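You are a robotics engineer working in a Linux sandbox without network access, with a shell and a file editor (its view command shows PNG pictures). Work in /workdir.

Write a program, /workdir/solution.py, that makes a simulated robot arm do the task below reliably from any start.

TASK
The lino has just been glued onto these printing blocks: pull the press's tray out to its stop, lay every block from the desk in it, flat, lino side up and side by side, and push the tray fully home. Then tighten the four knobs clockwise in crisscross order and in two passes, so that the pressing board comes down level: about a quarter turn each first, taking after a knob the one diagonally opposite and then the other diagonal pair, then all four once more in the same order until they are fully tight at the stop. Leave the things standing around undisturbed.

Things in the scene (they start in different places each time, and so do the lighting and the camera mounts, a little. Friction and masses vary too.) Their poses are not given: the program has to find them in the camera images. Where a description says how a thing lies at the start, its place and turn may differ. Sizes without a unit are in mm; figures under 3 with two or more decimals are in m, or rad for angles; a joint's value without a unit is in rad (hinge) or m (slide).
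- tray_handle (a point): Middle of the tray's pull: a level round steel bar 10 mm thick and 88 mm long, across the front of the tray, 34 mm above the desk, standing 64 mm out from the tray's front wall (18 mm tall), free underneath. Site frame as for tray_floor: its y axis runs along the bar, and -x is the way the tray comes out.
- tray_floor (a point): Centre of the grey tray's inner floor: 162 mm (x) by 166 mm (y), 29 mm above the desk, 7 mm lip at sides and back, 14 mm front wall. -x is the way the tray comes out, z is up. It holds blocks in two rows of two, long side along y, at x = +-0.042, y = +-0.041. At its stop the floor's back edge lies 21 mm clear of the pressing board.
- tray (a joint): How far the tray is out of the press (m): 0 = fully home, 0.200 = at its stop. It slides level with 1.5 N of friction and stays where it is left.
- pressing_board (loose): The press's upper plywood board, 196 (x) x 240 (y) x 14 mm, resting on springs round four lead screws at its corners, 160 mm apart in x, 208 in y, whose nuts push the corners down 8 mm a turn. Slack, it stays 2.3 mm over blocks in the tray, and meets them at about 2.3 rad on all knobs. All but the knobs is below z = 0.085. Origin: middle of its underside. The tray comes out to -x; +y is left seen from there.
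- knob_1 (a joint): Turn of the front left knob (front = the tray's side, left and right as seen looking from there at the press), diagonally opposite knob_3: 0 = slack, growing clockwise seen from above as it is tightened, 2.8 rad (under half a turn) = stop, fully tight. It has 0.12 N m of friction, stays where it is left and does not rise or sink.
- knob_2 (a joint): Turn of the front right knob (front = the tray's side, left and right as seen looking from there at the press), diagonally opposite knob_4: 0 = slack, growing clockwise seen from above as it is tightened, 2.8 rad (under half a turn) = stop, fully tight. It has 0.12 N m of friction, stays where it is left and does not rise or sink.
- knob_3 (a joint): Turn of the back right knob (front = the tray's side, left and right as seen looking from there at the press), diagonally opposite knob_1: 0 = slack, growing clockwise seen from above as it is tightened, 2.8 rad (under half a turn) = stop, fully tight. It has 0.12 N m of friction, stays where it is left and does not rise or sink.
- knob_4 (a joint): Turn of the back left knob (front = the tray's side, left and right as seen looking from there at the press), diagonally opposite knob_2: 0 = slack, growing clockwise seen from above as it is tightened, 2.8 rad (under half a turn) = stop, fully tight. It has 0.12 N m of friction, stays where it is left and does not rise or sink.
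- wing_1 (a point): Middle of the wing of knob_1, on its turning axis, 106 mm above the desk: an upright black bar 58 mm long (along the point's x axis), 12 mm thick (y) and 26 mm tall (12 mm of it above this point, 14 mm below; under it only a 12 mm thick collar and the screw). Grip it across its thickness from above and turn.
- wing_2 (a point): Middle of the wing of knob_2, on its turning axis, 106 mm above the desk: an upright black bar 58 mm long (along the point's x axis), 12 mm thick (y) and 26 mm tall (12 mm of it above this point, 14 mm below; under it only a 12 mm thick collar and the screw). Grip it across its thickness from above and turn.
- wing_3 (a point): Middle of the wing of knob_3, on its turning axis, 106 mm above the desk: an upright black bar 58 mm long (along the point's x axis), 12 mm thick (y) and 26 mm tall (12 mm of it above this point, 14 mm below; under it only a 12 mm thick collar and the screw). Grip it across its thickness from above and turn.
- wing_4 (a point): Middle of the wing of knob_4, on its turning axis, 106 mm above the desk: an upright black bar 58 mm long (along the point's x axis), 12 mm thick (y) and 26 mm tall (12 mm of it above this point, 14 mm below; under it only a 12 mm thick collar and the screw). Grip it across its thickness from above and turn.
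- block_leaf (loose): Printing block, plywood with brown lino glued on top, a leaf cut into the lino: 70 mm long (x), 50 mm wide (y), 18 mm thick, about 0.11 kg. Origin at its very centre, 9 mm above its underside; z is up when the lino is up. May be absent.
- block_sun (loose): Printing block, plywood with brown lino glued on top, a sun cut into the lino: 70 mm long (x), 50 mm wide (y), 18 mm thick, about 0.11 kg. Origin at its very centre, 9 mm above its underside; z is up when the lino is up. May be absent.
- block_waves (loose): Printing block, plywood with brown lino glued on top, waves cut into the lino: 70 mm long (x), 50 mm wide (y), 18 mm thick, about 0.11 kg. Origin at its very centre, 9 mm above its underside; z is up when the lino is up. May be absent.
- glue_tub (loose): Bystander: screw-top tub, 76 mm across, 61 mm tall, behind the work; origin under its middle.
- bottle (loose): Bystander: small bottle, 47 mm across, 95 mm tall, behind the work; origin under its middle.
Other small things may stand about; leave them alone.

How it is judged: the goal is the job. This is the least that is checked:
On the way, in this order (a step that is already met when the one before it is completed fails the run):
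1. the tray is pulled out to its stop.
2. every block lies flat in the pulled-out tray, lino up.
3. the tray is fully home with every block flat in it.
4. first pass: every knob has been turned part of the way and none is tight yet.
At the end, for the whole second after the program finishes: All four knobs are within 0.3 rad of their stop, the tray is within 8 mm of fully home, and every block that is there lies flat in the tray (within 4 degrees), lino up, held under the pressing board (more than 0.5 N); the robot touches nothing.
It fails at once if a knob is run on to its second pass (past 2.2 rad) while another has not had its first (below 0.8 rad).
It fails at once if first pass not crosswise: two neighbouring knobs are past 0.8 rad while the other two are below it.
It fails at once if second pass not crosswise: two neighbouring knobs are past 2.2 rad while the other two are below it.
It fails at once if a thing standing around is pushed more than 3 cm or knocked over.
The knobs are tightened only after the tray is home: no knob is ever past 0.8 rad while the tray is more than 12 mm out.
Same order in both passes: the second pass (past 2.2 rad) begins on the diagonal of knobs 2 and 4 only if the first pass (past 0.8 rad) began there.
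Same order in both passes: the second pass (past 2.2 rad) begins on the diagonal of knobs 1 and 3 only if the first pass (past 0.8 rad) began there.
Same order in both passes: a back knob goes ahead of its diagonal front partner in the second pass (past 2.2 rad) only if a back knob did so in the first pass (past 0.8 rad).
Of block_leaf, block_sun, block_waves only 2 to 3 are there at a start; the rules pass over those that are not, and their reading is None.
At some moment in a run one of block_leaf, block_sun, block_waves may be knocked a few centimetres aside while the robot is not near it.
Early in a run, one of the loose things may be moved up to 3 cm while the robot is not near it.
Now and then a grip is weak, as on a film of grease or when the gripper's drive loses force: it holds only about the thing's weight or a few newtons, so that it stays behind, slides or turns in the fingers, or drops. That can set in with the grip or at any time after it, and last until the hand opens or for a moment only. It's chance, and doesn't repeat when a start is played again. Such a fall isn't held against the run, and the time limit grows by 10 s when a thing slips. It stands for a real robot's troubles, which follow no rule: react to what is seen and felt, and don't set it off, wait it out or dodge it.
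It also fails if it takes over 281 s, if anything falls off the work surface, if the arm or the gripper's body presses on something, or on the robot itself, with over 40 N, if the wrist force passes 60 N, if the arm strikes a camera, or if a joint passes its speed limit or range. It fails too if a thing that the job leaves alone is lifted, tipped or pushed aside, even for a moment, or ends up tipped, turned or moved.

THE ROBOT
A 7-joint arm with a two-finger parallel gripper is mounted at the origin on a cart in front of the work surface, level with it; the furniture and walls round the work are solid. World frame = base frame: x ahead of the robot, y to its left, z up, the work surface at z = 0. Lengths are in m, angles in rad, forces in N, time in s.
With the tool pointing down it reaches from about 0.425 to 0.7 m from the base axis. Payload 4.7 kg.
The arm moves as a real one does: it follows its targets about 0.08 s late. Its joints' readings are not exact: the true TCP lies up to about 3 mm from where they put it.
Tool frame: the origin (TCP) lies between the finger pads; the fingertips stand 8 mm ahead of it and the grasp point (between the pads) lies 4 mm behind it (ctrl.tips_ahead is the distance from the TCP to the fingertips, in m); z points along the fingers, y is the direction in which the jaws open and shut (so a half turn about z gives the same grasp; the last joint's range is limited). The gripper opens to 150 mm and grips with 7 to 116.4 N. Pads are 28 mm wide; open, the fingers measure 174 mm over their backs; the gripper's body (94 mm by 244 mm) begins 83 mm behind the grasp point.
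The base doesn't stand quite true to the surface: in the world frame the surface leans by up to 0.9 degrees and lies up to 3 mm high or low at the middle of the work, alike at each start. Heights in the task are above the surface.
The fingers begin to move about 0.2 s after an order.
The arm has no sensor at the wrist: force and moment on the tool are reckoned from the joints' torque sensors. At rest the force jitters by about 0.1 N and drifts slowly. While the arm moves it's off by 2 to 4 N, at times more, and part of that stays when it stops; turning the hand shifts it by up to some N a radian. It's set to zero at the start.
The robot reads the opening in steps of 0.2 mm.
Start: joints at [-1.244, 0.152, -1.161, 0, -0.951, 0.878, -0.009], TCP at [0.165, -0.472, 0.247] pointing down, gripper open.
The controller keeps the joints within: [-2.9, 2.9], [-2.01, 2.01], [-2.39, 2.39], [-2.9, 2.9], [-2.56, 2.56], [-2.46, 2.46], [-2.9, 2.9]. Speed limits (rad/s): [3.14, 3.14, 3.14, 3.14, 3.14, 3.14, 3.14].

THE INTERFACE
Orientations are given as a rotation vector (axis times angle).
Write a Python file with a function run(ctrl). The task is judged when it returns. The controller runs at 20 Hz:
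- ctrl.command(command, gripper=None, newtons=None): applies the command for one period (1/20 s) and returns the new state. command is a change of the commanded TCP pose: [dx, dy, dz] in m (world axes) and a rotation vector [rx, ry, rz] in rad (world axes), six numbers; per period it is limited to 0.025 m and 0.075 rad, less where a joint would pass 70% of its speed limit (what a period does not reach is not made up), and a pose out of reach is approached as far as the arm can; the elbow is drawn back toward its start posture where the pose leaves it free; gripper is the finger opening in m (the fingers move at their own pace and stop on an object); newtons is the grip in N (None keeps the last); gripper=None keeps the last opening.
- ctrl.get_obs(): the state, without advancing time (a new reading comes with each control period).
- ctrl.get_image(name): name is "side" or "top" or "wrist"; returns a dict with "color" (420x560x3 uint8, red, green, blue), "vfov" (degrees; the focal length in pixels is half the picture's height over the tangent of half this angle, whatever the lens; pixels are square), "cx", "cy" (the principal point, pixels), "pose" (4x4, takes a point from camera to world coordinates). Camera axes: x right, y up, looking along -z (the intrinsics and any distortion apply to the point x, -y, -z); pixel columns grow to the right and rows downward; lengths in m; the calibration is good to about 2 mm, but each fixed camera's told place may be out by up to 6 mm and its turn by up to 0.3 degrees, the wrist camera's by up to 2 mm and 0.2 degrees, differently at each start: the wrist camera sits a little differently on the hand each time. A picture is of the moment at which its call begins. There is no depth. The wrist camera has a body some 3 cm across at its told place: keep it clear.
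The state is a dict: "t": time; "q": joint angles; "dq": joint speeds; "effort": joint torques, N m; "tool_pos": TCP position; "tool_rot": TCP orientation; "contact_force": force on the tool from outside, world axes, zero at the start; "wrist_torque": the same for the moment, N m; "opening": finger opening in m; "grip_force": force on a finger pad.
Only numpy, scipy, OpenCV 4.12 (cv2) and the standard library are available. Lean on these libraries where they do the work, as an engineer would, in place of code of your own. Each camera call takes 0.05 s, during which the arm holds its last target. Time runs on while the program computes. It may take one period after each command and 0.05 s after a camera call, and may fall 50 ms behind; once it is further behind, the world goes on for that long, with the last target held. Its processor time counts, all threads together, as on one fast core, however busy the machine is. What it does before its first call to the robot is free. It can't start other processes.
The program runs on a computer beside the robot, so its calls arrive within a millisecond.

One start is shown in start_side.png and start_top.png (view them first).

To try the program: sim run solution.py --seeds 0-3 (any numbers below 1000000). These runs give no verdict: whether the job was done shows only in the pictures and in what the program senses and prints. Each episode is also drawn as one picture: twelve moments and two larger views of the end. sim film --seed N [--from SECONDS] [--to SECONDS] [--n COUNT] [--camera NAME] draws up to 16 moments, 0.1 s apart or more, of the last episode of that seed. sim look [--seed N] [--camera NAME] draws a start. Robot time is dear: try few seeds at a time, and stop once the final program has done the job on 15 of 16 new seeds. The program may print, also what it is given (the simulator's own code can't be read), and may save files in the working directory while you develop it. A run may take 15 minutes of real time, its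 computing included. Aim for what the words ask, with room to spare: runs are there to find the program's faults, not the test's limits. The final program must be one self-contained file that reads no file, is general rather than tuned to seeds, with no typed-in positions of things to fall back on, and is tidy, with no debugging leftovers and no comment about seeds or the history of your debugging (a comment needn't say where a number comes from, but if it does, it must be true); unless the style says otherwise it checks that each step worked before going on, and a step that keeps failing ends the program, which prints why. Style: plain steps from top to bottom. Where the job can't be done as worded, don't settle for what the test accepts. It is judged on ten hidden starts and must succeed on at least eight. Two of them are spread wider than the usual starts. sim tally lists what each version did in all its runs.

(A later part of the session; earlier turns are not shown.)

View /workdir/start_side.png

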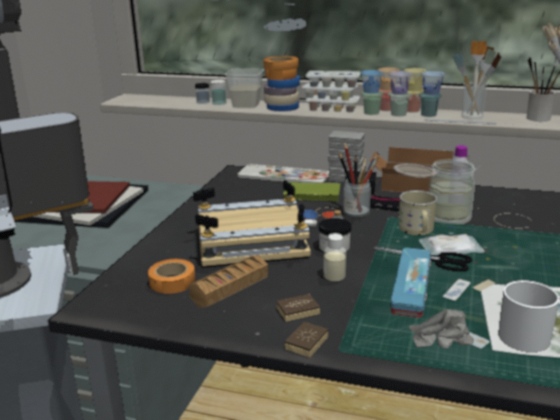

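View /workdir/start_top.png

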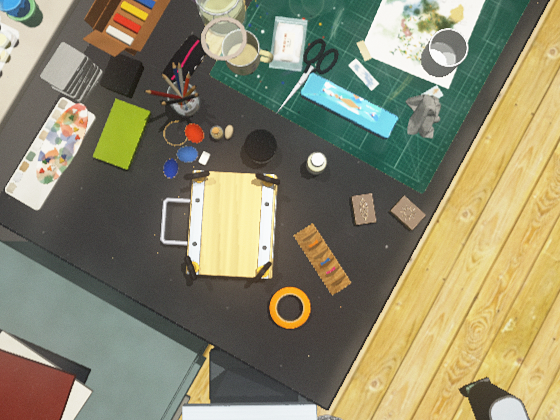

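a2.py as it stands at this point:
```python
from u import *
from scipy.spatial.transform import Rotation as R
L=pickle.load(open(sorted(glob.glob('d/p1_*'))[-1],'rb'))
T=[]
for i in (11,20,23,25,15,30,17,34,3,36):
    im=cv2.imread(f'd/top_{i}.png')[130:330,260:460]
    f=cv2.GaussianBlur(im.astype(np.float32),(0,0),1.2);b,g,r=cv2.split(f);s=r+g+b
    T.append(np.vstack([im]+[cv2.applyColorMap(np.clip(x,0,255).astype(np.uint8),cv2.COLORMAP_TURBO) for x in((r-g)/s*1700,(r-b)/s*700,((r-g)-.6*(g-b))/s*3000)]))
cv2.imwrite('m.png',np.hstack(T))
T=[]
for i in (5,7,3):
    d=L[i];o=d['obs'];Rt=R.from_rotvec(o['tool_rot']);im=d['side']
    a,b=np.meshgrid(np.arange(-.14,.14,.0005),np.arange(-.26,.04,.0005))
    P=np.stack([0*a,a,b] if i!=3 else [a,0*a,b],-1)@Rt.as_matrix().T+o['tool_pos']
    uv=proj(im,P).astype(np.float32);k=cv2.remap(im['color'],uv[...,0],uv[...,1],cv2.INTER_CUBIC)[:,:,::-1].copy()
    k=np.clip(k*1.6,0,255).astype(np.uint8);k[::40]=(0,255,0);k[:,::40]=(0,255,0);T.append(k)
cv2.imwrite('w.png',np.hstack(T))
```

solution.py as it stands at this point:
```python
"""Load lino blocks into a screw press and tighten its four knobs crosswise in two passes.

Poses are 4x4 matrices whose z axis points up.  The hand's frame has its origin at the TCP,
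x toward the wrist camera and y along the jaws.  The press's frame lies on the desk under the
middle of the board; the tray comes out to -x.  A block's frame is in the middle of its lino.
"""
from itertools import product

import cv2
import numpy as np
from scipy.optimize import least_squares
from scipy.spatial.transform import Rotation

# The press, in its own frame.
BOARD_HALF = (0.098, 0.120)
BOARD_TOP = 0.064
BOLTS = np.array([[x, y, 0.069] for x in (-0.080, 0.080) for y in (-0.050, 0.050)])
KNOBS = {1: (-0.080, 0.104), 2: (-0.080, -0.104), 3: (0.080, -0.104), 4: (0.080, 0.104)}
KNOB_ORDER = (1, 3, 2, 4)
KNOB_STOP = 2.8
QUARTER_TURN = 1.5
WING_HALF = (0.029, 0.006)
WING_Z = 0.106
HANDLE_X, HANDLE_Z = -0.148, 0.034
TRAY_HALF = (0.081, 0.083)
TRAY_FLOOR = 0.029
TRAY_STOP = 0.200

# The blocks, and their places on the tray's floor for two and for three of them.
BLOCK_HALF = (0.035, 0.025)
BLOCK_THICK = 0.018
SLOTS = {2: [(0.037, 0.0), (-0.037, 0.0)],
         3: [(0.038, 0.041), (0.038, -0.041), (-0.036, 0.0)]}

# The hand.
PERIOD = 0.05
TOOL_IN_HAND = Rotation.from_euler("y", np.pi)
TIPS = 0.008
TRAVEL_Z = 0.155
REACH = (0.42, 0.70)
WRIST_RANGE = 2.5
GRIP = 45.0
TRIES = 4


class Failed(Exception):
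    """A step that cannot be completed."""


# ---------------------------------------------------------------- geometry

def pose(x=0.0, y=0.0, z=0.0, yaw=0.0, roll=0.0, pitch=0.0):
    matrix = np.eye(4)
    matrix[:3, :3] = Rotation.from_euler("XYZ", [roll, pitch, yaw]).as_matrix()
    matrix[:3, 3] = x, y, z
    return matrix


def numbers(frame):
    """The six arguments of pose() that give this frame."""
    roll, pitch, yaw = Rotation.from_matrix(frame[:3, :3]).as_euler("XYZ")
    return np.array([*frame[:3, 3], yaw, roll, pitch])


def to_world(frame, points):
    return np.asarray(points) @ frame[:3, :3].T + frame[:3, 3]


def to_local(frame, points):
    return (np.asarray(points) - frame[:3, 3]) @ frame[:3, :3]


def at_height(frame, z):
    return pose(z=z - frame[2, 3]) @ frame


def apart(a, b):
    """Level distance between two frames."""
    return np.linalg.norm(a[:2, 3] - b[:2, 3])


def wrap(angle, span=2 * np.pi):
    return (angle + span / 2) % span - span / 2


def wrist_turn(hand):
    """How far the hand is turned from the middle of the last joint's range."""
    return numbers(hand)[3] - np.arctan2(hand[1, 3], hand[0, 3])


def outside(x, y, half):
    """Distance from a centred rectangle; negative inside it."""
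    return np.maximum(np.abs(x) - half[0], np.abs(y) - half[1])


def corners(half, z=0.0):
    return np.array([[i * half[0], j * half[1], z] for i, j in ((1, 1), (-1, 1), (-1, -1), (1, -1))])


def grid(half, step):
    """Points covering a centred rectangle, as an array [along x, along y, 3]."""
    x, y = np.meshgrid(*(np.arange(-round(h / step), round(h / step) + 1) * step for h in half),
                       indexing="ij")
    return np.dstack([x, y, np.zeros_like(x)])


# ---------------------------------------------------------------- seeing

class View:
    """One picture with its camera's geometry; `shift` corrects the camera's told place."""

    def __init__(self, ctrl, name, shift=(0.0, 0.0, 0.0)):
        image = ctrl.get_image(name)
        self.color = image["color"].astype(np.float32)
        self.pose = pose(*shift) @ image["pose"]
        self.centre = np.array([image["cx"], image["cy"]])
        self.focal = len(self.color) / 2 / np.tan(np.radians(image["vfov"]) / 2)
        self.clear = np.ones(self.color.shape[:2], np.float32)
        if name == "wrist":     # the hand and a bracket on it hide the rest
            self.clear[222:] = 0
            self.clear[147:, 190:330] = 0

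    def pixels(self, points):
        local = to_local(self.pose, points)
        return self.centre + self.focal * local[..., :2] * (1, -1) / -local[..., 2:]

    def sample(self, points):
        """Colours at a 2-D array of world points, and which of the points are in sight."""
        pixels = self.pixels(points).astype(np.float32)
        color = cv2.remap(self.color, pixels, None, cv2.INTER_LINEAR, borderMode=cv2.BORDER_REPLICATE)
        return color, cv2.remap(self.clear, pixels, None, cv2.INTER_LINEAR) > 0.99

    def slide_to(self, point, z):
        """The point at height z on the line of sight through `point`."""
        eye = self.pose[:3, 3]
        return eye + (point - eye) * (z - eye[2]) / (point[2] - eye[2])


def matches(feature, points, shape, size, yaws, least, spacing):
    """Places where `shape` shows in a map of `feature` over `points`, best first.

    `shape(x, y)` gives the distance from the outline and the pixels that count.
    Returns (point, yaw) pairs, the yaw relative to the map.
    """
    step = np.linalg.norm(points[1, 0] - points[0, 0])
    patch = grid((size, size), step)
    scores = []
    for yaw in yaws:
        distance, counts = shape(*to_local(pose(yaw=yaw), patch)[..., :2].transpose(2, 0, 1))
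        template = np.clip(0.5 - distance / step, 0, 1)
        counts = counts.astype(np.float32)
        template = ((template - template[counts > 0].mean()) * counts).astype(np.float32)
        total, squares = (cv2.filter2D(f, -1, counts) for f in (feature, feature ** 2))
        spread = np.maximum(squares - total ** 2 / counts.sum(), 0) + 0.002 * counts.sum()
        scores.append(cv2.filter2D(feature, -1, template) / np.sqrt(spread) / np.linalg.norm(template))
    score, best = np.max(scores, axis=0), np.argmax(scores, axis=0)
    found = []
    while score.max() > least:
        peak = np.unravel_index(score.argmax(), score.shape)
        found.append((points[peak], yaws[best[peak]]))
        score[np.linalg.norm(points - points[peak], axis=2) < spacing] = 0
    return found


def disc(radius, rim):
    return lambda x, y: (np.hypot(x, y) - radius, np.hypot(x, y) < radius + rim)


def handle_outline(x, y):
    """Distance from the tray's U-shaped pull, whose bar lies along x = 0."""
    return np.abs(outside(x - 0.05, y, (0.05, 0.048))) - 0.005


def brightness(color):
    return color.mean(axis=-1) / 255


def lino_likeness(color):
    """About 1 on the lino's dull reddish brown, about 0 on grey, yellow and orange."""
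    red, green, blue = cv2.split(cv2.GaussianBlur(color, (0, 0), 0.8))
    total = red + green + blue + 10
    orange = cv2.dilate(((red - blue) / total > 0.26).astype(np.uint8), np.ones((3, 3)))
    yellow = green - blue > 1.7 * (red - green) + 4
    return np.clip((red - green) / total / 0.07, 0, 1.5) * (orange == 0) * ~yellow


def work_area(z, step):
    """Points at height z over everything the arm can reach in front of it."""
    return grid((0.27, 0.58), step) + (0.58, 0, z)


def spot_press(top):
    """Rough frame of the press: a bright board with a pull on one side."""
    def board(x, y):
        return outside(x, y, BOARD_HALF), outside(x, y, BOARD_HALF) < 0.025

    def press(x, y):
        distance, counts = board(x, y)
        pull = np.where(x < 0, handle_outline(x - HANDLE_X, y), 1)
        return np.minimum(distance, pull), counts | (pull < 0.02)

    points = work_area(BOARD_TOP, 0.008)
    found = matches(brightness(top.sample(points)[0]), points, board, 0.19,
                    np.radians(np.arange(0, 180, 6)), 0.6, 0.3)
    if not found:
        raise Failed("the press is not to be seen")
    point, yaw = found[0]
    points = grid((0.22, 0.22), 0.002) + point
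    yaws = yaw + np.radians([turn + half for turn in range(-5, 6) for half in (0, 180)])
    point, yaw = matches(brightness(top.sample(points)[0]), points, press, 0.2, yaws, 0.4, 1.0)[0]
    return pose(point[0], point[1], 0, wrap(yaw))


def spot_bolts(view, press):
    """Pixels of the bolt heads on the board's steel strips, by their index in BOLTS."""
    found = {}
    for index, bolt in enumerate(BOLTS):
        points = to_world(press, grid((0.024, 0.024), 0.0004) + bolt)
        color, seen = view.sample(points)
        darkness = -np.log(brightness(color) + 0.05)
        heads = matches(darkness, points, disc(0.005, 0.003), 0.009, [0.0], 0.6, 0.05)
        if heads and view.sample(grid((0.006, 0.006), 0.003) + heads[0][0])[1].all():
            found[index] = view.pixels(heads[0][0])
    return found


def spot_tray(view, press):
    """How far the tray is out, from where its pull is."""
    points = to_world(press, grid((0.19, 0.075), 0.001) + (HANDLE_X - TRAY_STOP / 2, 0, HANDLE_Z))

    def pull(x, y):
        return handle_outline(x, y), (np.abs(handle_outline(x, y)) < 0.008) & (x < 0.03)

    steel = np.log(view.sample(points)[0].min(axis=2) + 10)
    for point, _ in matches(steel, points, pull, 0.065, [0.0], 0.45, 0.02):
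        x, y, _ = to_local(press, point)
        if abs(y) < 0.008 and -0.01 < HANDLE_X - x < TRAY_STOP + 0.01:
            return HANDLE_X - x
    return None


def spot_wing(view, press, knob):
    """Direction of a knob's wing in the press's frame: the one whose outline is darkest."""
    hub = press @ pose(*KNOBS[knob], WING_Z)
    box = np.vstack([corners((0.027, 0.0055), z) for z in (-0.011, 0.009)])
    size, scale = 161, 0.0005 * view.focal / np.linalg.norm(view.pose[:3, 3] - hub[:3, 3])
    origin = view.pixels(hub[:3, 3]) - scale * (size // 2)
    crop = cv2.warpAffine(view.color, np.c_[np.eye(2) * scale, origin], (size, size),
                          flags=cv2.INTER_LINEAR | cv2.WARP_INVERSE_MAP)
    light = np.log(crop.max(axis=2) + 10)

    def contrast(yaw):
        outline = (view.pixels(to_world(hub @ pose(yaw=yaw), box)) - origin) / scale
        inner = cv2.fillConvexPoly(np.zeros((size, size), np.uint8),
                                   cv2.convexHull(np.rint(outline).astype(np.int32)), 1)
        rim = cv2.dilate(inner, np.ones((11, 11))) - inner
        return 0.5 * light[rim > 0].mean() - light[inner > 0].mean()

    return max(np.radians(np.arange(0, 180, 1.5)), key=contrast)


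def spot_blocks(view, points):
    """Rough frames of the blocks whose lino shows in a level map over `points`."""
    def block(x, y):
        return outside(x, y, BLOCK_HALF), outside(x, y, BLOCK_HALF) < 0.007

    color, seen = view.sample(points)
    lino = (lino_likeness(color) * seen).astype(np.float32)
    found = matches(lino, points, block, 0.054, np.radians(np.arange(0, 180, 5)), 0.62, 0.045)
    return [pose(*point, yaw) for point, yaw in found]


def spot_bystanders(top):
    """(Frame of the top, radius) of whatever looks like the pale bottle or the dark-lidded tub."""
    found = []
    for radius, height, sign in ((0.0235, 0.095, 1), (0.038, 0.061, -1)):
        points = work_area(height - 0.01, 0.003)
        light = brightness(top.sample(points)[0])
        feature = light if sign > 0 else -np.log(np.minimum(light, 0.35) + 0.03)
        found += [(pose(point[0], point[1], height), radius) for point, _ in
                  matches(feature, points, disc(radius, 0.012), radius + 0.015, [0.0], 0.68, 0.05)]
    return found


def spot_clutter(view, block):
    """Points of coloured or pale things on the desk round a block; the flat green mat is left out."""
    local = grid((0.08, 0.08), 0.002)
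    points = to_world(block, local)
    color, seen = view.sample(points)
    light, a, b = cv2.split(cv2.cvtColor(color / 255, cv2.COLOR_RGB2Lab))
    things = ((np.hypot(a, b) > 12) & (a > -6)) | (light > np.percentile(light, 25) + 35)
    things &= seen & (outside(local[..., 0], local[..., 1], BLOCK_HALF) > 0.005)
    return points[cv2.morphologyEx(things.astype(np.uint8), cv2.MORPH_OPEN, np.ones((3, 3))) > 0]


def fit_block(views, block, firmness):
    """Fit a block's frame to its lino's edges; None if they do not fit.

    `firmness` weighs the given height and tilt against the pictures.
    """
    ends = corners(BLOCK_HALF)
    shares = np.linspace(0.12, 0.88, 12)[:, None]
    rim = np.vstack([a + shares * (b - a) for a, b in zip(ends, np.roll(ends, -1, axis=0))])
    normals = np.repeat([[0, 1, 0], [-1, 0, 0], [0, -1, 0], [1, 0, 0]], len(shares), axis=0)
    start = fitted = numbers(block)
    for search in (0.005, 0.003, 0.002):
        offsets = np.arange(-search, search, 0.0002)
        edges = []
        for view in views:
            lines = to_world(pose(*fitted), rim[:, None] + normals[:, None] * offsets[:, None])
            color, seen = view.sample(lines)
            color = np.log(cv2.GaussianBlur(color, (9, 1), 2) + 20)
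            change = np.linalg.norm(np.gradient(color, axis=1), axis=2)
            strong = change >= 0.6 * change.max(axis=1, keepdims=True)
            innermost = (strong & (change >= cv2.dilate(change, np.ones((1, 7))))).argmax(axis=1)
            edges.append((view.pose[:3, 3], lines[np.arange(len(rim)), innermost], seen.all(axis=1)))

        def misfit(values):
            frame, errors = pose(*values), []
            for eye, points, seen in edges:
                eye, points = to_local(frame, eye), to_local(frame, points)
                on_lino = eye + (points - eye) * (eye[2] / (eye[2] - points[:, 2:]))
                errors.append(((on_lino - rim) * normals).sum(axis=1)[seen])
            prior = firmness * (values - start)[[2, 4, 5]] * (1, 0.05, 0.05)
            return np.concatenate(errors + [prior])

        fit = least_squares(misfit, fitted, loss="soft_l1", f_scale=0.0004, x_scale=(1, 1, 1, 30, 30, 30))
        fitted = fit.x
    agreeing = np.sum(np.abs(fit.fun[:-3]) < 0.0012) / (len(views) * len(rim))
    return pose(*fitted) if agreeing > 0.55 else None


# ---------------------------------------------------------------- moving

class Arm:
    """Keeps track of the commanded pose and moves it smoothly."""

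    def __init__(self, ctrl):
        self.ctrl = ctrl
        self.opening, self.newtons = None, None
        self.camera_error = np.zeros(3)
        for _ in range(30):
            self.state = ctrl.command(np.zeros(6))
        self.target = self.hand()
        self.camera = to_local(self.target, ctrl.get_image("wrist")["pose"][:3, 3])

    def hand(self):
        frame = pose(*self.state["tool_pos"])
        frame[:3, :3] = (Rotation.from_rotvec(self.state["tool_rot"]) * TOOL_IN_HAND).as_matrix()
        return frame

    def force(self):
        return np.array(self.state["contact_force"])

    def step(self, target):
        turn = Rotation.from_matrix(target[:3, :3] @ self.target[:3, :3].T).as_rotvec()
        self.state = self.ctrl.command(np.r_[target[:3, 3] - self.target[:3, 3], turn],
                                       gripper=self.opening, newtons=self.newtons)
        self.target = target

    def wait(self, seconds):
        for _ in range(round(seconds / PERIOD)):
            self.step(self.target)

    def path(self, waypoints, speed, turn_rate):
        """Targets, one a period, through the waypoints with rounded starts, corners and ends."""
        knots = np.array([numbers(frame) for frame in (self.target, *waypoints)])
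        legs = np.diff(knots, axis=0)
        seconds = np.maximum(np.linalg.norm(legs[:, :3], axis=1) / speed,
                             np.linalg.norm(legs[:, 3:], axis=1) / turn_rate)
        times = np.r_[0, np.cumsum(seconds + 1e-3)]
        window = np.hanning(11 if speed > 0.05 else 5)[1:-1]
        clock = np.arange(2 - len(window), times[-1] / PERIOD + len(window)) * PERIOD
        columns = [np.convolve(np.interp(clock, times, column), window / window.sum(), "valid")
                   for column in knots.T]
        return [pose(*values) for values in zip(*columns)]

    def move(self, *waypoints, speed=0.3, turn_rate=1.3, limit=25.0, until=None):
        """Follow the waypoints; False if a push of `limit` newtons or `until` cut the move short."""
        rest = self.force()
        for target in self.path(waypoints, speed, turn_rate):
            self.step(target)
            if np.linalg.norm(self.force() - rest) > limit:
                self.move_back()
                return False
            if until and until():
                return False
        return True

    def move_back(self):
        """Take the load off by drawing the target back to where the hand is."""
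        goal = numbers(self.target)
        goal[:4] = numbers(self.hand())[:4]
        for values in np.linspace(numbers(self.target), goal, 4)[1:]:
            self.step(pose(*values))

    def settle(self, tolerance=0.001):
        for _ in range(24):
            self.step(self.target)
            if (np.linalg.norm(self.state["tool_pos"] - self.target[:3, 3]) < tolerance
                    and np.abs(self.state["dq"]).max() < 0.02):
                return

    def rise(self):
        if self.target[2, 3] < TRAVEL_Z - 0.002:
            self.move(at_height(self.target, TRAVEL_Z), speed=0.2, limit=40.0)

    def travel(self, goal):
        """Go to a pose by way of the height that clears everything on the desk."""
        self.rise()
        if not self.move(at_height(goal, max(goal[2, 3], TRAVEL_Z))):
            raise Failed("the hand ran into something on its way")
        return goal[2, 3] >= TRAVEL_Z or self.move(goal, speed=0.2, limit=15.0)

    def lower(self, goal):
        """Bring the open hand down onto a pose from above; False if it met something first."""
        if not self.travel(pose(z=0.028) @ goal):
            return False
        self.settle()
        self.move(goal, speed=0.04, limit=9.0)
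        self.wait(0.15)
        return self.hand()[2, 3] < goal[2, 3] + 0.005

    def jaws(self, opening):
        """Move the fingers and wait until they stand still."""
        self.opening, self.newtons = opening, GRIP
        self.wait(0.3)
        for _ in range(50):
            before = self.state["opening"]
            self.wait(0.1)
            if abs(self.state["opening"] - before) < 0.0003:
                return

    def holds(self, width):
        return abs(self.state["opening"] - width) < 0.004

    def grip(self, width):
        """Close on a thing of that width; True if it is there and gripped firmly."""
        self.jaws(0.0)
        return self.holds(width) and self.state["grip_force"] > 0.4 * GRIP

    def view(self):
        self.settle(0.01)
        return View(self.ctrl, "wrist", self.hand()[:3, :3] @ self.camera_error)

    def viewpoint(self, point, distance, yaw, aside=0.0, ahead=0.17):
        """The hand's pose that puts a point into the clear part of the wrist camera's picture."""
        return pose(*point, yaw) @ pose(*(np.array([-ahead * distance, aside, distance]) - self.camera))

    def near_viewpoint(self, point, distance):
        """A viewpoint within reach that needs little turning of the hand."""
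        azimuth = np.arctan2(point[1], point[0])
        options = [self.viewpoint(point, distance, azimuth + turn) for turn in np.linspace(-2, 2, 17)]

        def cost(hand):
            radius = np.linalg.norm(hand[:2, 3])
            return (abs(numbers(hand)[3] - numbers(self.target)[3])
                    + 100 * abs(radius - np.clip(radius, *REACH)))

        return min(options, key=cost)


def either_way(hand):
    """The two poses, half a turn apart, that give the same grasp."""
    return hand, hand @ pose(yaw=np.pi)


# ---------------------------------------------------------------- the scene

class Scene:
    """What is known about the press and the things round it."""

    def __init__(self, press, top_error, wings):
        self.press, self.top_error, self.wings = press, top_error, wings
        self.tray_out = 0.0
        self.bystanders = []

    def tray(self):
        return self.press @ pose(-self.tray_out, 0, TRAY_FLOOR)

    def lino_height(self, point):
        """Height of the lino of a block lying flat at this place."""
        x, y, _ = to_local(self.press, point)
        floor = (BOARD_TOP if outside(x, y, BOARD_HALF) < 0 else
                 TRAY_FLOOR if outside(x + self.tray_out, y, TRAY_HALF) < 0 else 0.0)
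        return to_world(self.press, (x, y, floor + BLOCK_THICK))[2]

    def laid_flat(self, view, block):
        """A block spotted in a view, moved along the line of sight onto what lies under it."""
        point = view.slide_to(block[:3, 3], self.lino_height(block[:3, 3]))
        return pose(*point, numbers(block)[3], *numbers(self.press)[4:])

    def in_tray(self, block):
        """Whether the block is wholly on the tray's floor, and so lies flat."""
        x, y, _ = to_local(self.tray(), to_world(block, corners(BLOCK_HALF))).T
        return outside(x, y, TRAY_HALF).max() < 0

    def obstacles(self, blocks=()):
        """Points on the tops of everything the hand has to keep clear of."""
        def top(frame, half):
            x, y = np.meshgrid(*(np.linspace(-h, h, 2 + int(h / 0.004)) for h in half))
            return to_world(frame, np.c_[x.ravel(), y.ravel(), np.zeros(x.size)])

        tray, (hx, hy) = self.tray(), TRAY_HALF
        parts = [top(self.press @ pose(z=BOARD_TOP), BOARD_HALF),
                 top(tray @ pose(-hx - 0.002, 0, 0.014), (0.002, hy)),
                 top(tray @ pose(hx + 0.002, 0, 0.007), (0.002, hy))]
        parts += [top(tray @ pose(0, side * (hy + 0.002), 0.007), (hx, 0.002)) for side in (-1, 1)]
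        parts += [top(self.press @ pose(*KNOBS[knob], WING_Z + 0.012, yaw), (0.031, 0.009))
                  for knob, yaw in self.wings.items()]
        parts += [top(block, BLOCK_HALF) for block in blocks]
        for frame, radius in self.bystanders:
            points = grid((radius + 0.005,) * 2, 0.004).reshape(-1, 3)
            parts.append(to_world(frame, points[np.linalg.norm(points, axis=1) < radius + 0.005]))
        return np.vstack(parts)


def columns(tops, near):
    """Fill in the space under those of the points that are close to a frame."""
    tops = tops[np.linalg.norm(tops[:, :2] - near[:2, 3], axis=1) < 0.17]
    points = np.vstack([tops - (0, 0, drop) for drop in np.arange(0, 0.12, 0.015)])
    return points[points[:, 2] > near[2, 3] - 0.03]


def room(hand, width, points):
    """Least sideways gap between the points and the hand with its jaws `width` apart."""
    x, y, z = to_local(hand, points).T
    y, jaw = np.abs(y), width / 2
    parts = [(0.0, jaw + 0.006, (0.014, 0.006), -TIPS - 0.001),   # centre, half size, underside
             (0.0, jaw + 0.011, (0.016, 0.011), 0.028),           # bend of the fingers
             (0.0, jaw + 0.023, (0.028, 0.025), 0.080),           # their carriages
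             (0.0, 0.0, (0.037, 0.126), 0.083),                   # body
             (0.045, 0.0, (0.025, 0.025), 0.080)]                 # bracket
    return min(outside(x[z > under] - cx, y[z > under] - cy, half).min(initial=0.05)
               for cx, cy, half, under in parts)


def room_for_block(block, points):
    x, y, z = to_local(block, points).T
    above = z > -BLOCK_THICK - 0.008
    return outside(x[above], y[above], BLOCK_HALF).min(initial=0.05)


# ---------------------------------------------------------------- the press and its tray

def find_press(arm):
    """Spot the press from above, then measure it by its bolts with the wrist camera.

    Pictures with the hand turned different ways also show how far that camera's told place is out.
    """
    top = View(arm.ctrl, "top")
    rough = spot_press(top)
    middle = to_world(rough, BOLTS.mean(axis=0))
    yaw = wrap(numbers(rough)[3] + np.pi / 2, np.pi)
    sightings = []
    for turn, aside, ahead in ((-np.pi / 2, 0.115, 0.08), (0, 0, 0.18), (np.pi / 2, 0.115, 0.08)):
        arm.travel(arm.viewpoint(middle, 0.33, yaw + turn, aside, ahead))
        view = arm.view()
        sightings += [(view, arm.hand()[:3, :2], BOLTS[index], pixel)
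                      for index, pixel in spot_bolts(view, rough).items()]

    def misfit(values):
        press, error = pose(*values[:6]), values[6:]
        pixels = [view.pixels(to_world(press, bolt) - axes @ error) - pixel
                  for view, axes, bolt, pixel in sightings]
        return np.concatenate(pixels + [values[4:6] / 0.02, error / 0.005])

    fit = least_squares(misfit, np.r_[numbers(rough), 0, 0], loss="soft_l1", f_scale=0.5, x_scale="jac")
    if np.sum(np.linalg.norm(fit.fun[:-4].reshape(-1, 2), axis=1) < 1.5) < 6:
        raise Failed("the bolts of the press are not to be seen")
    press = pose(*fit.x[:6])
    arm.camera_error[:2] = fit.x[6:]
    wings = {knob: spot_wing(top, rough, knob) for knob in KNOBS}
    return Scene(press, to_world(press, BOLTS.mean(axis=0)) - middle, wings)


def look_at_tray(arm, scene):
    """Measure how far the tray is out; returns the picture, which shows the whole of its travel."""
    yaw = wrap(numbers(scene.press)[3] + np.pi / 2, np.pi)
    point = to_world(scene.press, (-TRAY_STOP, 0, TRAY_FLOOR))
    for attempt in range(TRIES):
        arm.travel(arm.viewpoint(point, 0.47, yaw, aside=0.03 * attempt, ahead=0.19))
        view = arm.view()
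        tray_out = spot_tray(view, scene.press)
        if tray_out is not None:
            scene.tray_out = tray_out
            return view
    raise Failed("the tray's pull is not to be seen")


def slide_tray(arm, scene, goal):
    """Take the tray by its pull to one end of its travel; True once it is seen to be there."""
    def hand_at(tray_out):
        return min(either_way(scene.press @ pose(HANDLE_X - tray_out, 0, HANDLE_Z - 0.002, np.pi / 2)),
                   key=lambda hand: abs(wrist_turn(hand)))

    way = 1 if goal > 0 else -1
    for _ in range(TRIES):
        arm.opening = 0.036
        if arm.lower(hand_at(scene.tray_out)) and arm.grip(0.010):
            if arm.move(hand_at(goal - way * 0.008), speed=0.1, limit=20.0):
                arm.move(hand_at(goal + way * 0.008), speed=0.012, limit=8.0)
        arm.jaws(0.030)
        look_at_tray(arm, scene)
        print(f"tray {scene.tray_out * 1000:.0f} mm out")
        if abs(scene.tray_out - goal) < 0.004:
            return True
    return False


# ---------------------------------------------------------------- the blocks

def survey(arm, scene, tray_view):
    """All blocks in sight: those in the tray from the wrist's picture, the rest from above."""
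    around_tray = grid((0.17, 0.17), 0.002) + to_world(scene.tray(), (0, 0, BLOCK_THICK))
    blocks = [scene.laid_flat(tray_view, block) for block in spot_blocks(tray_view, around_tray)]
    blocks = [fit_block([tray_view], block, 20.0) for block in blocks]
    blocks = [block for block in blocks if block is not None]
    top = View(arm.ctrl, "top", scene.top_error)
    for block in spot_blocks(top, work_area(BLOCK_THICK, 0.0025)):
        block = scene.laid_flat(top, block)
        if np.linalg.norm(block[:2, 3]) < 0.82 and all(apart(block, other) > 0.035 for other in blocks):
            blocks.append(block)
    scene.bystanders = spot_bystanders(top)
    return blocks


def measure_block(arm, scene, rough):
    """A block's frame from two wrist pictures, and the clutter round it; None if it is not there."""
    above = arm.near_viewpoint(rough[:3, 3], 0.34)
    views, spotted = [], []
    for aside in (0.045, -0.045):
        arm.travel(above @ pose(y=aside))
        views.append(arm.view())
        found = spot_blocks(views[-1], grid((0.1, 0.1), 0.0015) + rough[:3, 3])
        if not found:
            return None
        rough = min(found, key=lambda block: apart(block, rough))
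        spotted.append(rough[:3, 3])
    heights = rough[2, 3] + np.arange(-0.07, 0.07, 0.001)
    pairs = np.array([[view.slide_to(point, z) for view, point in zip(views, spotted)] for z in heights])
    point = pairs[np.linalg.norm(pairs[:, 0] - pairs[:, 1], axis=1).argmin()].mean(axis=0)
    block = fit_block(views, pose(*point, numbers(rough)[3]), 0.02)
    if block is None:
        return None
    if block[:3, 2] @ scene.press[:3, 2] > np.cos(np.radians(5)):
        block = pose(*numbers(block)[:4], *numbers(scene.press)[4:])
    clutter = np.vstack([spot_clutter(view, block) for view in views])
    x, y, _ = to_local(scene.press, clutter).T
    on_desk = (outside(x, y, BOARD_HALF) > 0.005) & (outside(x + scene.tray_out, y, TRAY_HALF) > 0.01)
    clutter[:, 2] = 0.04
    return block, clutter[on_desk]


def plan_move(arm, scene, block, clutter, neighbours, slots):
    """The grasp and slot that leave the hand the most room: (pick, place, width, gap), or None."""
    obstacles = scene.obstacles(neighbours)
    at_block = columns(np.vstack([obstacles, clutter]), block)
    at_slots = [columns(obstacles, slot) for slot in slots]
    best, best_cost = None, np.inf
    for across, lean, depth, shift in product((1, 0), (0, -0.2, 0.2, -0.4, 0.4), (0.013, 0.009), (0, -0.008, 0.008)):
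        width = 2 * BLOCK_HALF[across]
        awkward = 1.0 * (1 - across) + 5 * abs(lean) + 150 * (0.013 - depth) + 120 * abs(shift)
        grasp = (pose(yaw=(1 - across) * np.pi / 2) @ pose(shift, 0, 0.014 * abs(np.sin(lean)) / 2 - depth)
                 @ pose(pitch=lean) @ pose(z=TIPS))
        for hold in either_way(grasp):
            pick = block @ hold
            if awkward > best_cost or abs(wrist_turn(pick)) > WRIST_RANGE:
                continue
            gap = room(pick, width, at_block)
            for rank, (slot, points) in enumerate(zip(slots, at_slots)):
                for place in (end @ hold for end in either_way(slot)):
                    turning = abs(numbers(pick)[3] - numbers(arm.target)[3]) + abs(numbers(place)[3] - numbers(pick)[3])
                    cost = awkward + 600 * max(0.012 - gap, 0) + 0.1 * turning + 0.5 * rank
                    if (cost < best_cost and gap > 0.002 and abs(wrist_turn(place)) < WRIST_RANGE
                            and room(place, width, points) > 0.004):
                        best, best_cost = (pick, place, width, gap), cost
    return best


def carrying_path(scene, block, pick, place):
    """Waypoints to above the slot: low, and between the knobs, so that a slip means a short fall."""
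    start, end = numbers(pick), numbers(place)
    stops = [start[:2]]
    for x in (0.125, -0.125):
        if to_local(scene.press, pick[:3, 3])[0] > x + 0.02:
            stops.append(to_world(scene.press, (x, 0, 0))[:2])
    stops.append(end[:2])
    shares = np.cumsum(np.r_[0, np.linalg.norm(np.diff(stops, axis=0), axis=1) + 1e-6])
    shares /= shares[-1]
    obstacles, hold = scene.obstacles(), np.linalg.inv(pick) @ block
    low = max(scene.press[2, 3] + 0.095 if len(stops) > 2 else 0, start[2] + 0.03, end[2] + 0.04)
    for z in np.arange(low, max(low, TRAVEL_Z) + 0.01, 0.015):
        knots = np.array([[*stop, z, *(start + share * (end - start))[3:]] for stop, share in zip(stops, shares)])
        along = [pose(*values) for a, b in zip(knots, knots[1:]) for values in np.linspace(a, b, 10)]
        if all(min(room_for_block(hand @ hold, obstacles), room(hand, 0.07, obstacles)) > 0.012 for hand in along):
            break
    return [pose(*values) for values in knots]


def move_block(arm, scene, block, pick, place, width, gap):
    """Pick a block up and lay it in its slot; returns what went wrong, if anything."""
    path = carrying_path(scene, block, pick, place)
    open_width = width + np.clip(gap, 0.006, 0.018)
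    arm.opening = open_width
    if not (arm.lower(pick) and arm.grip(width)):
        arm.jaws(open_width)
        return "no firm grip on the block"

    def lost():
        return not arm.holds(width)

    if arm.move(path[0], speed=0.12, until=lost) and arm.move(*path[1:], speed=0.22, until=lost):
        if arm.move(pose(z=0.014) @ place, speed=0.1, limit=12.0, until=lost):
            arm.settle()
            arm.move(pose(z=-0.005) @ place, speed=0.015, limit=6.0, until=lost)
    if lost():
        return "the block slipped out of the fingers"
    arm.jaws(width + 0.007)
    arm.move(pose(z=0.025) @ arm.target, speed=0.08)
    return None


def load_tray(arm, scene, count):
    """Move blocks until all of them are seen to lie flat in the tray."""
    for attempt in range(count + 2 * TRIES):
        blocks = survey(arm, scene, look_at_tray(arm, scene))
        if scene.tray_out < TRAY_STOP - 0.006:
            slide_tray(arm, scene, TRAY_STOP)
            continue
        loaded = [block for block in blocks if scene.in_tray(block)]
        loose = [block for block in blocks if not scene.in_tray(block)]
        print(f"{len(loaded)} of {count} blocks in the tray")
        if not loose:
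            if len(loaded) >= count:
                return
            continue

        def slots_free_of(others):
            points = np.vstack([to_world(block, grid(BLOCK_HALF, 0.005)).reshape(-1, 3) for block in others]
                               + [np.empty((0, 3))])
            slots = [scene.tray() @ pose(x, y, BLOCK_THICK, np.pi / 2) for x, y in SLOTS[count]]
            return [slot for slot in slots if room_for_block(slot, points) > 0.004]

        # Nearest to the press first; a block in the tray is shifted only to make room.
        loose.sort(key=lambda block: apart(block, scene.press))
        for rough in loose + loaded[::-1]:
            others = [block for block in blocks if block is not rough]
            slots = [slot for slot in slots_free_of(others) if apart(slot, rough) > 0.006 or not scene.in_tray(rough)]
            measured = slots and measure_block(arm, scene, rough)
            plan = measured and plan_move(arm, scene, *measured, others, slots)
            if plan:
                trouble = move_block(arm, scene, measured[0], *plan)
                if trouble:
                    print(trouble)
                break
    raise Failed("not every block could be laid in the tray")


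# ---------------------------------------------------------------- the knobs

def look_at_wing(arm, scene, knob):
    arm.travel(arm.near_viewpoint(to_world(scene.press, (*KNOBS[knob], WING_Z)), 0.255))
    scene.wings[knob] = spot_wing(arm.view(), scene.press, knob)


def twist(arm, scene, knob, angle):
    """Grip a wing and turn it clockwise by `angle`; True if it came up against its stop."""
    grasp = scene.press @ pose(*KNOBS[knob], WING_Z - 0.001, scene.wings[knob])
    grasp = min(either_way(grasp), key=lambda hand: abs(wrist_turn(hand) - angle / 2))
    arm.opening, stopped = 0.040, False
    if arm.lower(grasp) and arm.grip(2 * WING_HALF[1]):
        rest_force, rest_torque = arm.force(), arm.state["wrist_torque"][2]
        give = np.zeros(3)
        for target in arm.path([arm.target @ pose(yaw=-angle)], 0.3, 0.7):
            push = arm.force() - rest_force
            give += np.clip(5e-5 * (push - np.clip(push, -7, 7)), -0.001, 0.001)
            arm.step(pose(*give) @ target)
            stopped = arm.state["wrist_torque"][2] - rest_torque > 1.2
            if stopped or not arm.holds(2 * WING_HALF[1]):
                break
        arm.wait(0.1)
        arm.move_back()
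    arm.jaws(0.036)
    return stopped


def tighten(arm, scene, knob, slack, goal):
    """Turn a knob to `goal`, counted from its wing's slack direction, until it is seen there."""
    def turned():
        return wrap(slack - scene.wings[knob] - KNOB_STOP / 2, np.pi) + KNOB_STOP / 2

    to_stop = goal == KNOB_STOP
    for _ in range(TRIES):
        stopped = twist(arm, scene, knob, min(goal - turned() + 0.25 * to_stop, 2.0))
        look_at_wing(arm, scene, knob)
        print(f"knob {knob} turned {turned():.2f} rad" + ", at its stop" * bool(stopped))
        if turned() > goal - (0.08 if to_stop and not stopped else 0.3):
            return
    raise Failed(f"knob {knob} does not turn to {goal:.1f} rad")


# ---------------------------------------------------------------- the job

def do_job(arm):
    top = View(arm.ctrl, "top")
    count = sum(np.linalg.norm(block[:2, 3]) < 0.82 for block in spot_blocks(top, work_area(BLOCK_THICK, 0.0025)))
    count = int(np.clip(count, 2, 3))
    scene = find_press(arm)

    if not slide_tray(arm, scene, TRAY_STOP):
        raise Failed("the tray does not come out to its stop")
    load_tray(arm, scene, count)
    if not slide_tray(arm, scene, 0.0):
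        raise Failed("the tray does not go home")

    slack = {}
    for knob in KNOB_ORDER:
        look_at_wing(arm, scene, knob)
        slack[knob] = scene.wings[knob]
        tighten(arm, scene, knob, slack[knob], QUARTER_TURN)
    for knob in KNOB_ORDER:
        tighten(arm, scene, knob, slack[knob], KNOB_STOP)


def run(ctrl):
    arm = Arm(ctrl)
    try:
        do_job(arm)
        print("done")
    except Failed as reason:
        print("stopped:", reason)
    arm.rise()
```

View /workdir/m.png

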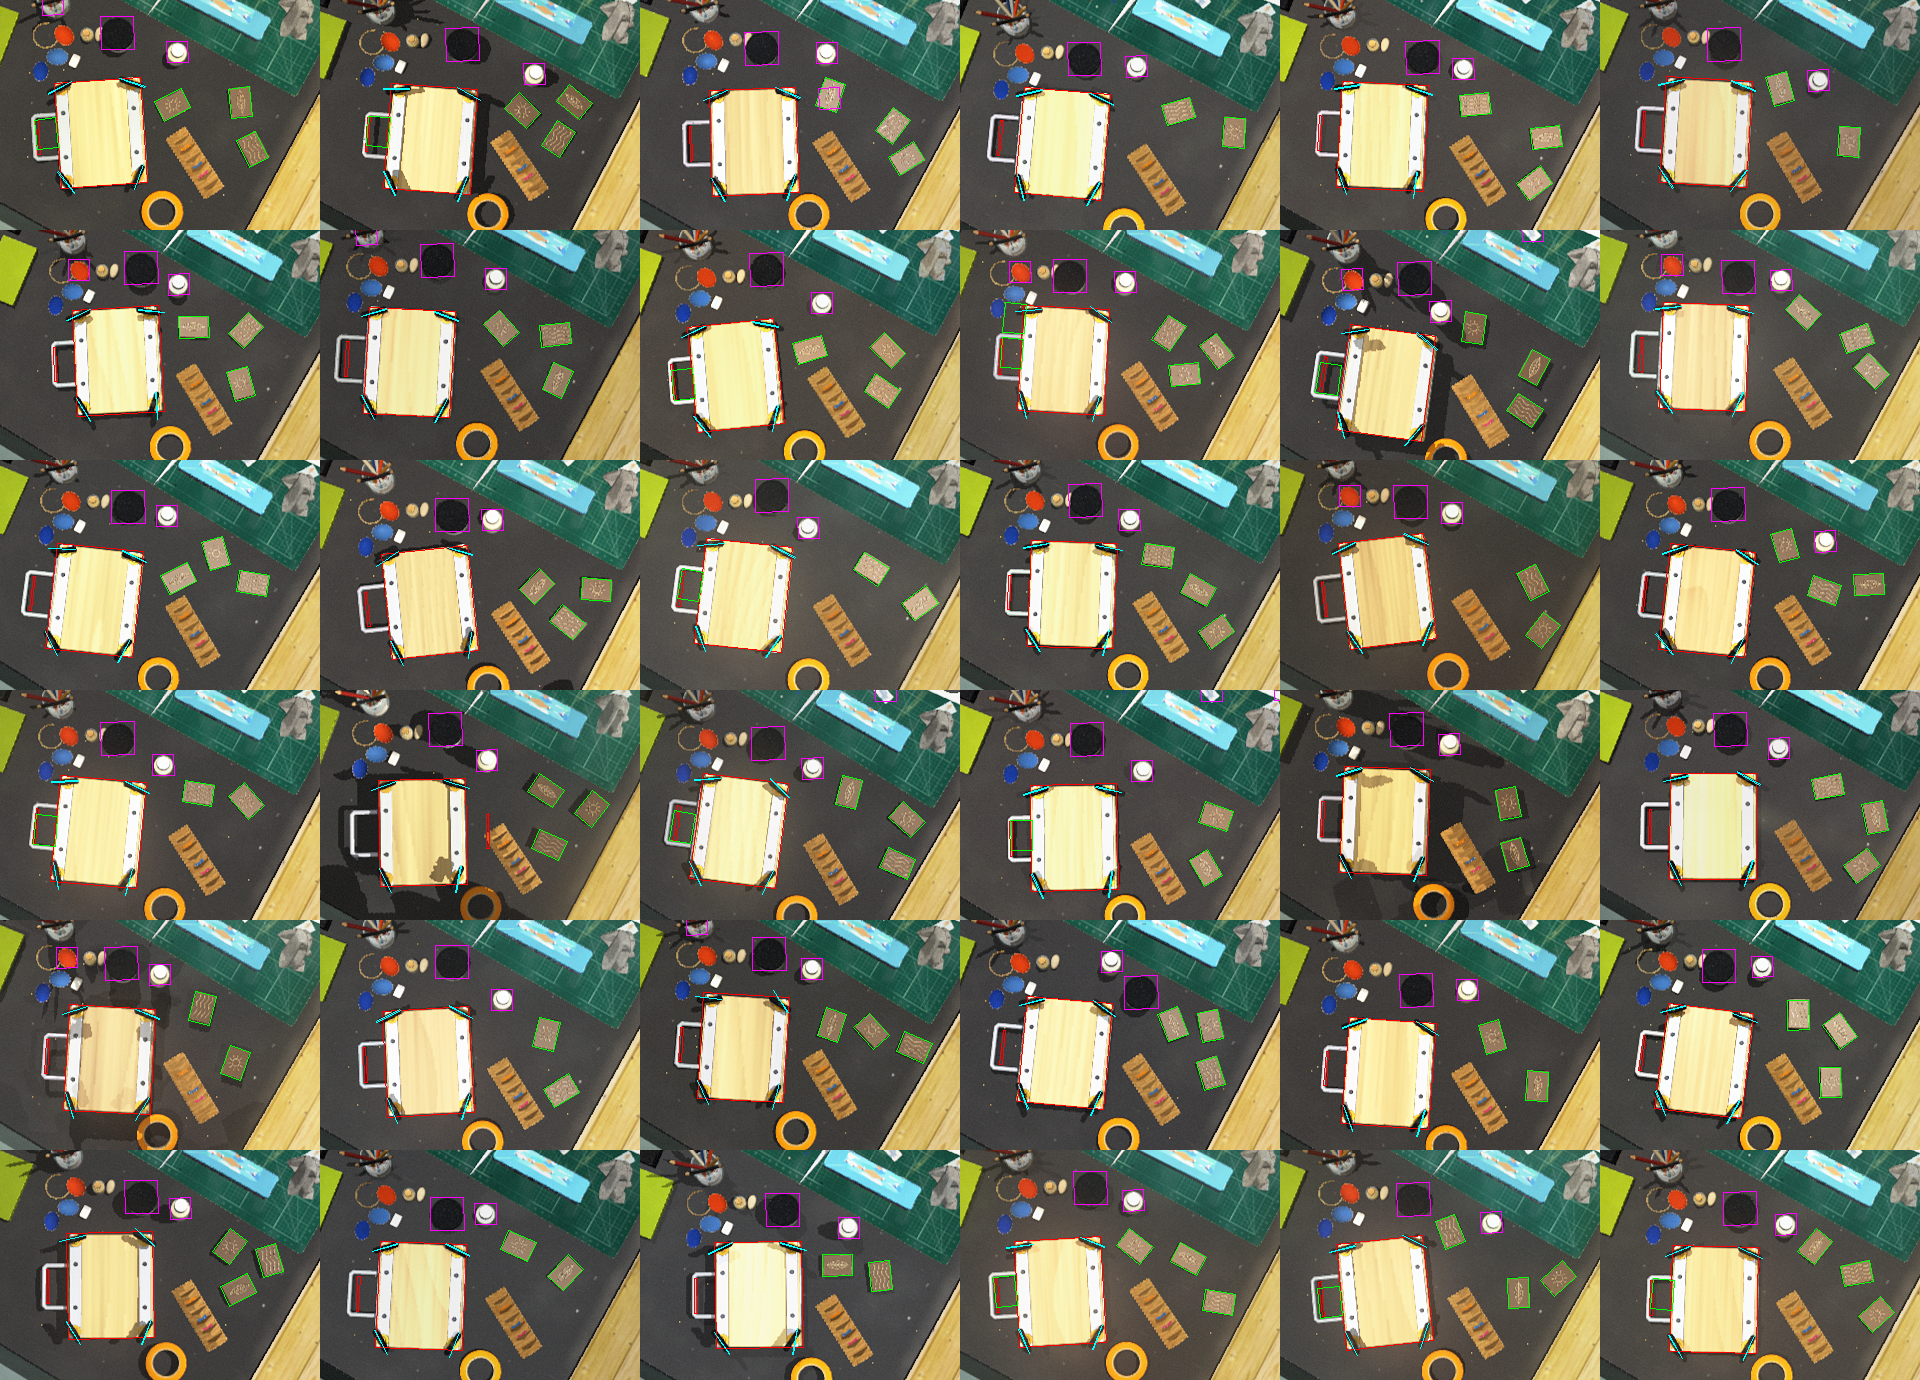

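```bash
cd /workdir; python3 - <<'E'
import re
s=open('solution.py').read()
a=s.index("    step = np.linalg.norm(points[1, 0] - points[0, 0])");b=s.index("    score, best = np.max(scores")
s=s[:a]+'''    step = np.linalg.norm(points[1, 0] - points[0, 0])
    patch = grid((size, size), step)
    padded = np.pad(feature.astype(np.float32), len(patch) // 2, mode="edge")
    scores = []
    for yaw in yaws:
        distance, counts = shape(*to_local(pose(yaw=yaw), patch)[..., :2].transpose(2, 0, 1))
        template = np.clip(0.5 - distance / step, 0, 1)
        template = (template - template[counts].mean()) * counts
        fit, total, squares = (cv2.matchTemplate(image, kernel.astype(np.float32), cv2.TM_CCORR) for image, kernel
                               in ((padded, template), (padded, counts), (padded ** 2, counts)))
        area = float(counts.sum())
        spread = np.maximum(squares - total ** 2 / area, 0) + 0.002 * area
        scores.append(fit / np.sqrt(spread * float(np.sum(template ** 2))))
'''+s[b:]
s=s.replace("def run(ctrl):\n","def run(ctrl):\n    cv2.setNumThreads(1)\n")
open('solution.py','w').write(s)
E
cat > t2.py <<'E'
import pickle,glob,cv2,numpy as np,time,sys
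import solution as S
cv2.setNumThreads(1)
np.set_printoptions(precision=4,suppress=True,linewidth=200)
base=pickle.load(open('d/p0.pkl','rb'))['top']
class C:
    def __init__(s,im): s.im=im
    def get_image(s,n): return s.im
for i in (1,2,3,10,11,15,20,23,25,30,34):
    c=cv2.imread(f'd/top_{i}.png');v=S.View(C(dict(base,color=c[:,:,::-1])),'top')
    t0=time.process_time();B=S.spot_blocks(v,S.work_area(.018,.0025));print(i,time.process_time()-t0)
    for b in B:
        col=v.sample(S.to_world(b,S.grid((.03,.02),.002)))[0].reshape(-1,3);g=col.mean(1)
        print('   ',b[:2,3],np.median(col,0).round(),round(np.percentile(g,92)/np.median(g),2))
L=pickle.load(open(sorted(glob.glob('d/p1_*'))[-1],'rb'))
from scipy.optimize import least_squares
top=S.View(C(L[0]['top']),'top');t0=time.process_time();p=S.spot_press(top);print(time.process_time()-t0)
V=[S.View(C(L[i]['wrist']),'wrist') for i in (1,2,3,4,5,6,7)]
ob=[(v,k,px) for v in V for k,px in S.spot_bolts(v,p).items()]
f=least_squares(lambda x:np.concatenate([v.pixels(S.to_world(S.pose(*x),S.BOLTS[k]))-px for v,k,px in ob]),S.numbers(p),loss='soft_l1')
print(f.x,f.fun.round(1));p=S.pose(*f.x)
T=[]
for v in (V[2],V[3],V[6]):
    k=v.sample(S.to_world(p,S.grid((.06,.07),.00025)+(-.15,0,.034)))[0].astype(np.uint8);k[::40]=(0,255,0);k[:,::40]=(0,255,0);T.append(k)
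cv2.imwrite('m.png',np.hstack(T)[:,:,::-1])
E
OMP_NUM_THREADS=1 python3 t2.py
```

View /workdir/m.png

```text
1 1.403633041
    [ 0.625  -0.1225] [149. 119.  89.] 1.19
    [ 0.6275 -0.2825] [150. 119.  89.] 1.21
    [ 0.5175 -0.3075] [150. 120.  88.] 1.2
    [0.5625 0.175 ] [66. 63. 58.] 1.04
2 0.412218679
    [ 0.61   -0.1925] [131. 103.  77.] 1.26
    [ 0.5425 -0.275 ] [132. 104.  77.] 1.28
    [ 0.6275 -0.315 ] [126.  97.  72.] 1.36
    [0.5675 0.1475] [64. 61. 58.] 1.05
3 0.32890806400000017
    [ 0.5725 -0.31  ] [186. 160. 135.] 1.13
    [ 0.6475 -0.165 ] [194. 167. 142.] 1.11
    [ 0.495 -0.34 ] [186. 159. 135.] 1.07
10 0.37229013700000024
    [ 0.6275 -0.2075] [173. 144. 116.] 1.12
    [ 0.53   -0.2425] [181. 151. 125.] 1.09
    [ 0.5825 -0.32  ] [177. 147. 120.] 1.15
    [0.5875 0.1625] [85. 77. 72.] 1.04
    [0.67  0.155] [80. 72. 68.] 1.05
11 0.3979864449999999
    [ 0.64   -0.1725] [129. 101.  76.] 1.23
    [ 0.445  -0.2875] [136. 108.  81.] 1.23
    [ 0.545  -0.3125] [129. 100.  76.] 1.41
    [0.5275 0.17  ] [64. 62. 60.] 1.05
15 0.3987571759999997
    [ 0.6125 -0.26  ] [207. 178. 147.] 1.08
    [ 0.53   -0.3725] [210. 181. 149.] 1.06
    [0.5825 0.165 ] [94. 88. 80.] 1.04
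20 0.3619028130000004
    [ 0.505  -0.2525] [129. 104.  80.] 1.18
    [ 0.6325 -0.2475] [124. 100.  77.] 1.3
    [ 0.5875 -0.355 ] [123.  99.  75.] 1.21
23 0.36735390499999987
    [ 0.6025 -0.2525] [121.  93.  68.] 1.23
    [ 0.4825 -0.265 ] [123.  95.  70.] 1.32
25 0.35054684899999966
    [ 0.5325 -0.2675] [132. 104.  79.] 1.24
    [ 0.6625 -0.1925] [135. 108.  82.] 1.27
30 0.3761535700000005
    [ 0.4875 -0.255 ] [192. 166. 135.] 1.08
    [ 0.6475 -0.1825] [203. 178. 148.] 1.07
    [ 0.6075 -0.28  ] [201. 176. 146.] 1.07
34 0.4461752780000001
    [ 0.645  -0.1275] [180. 148. 117.] 1.09
    [ 0.6125 -0.2525] [179. 147. 116.] 1.11
    [ 0.51   -0.3225] [178. 147. 114.] 1.11
    [0.545  0.1775] [93. 84. 76.] 1.05
0.37452113500000017
[ 0.5613  0.0411 -0.0007 -1.5132 -0.0175  0.0052] [ 0.4 -0.2  0.7 -0.2 -0.3  0.2 -0.1 -0.1 -0.1 -0.3 -0.1 -0.1 -0.3 -0.4 -0.1 -1.  -0.7  0.6 -0.1  0.   3.  -1.1]
```

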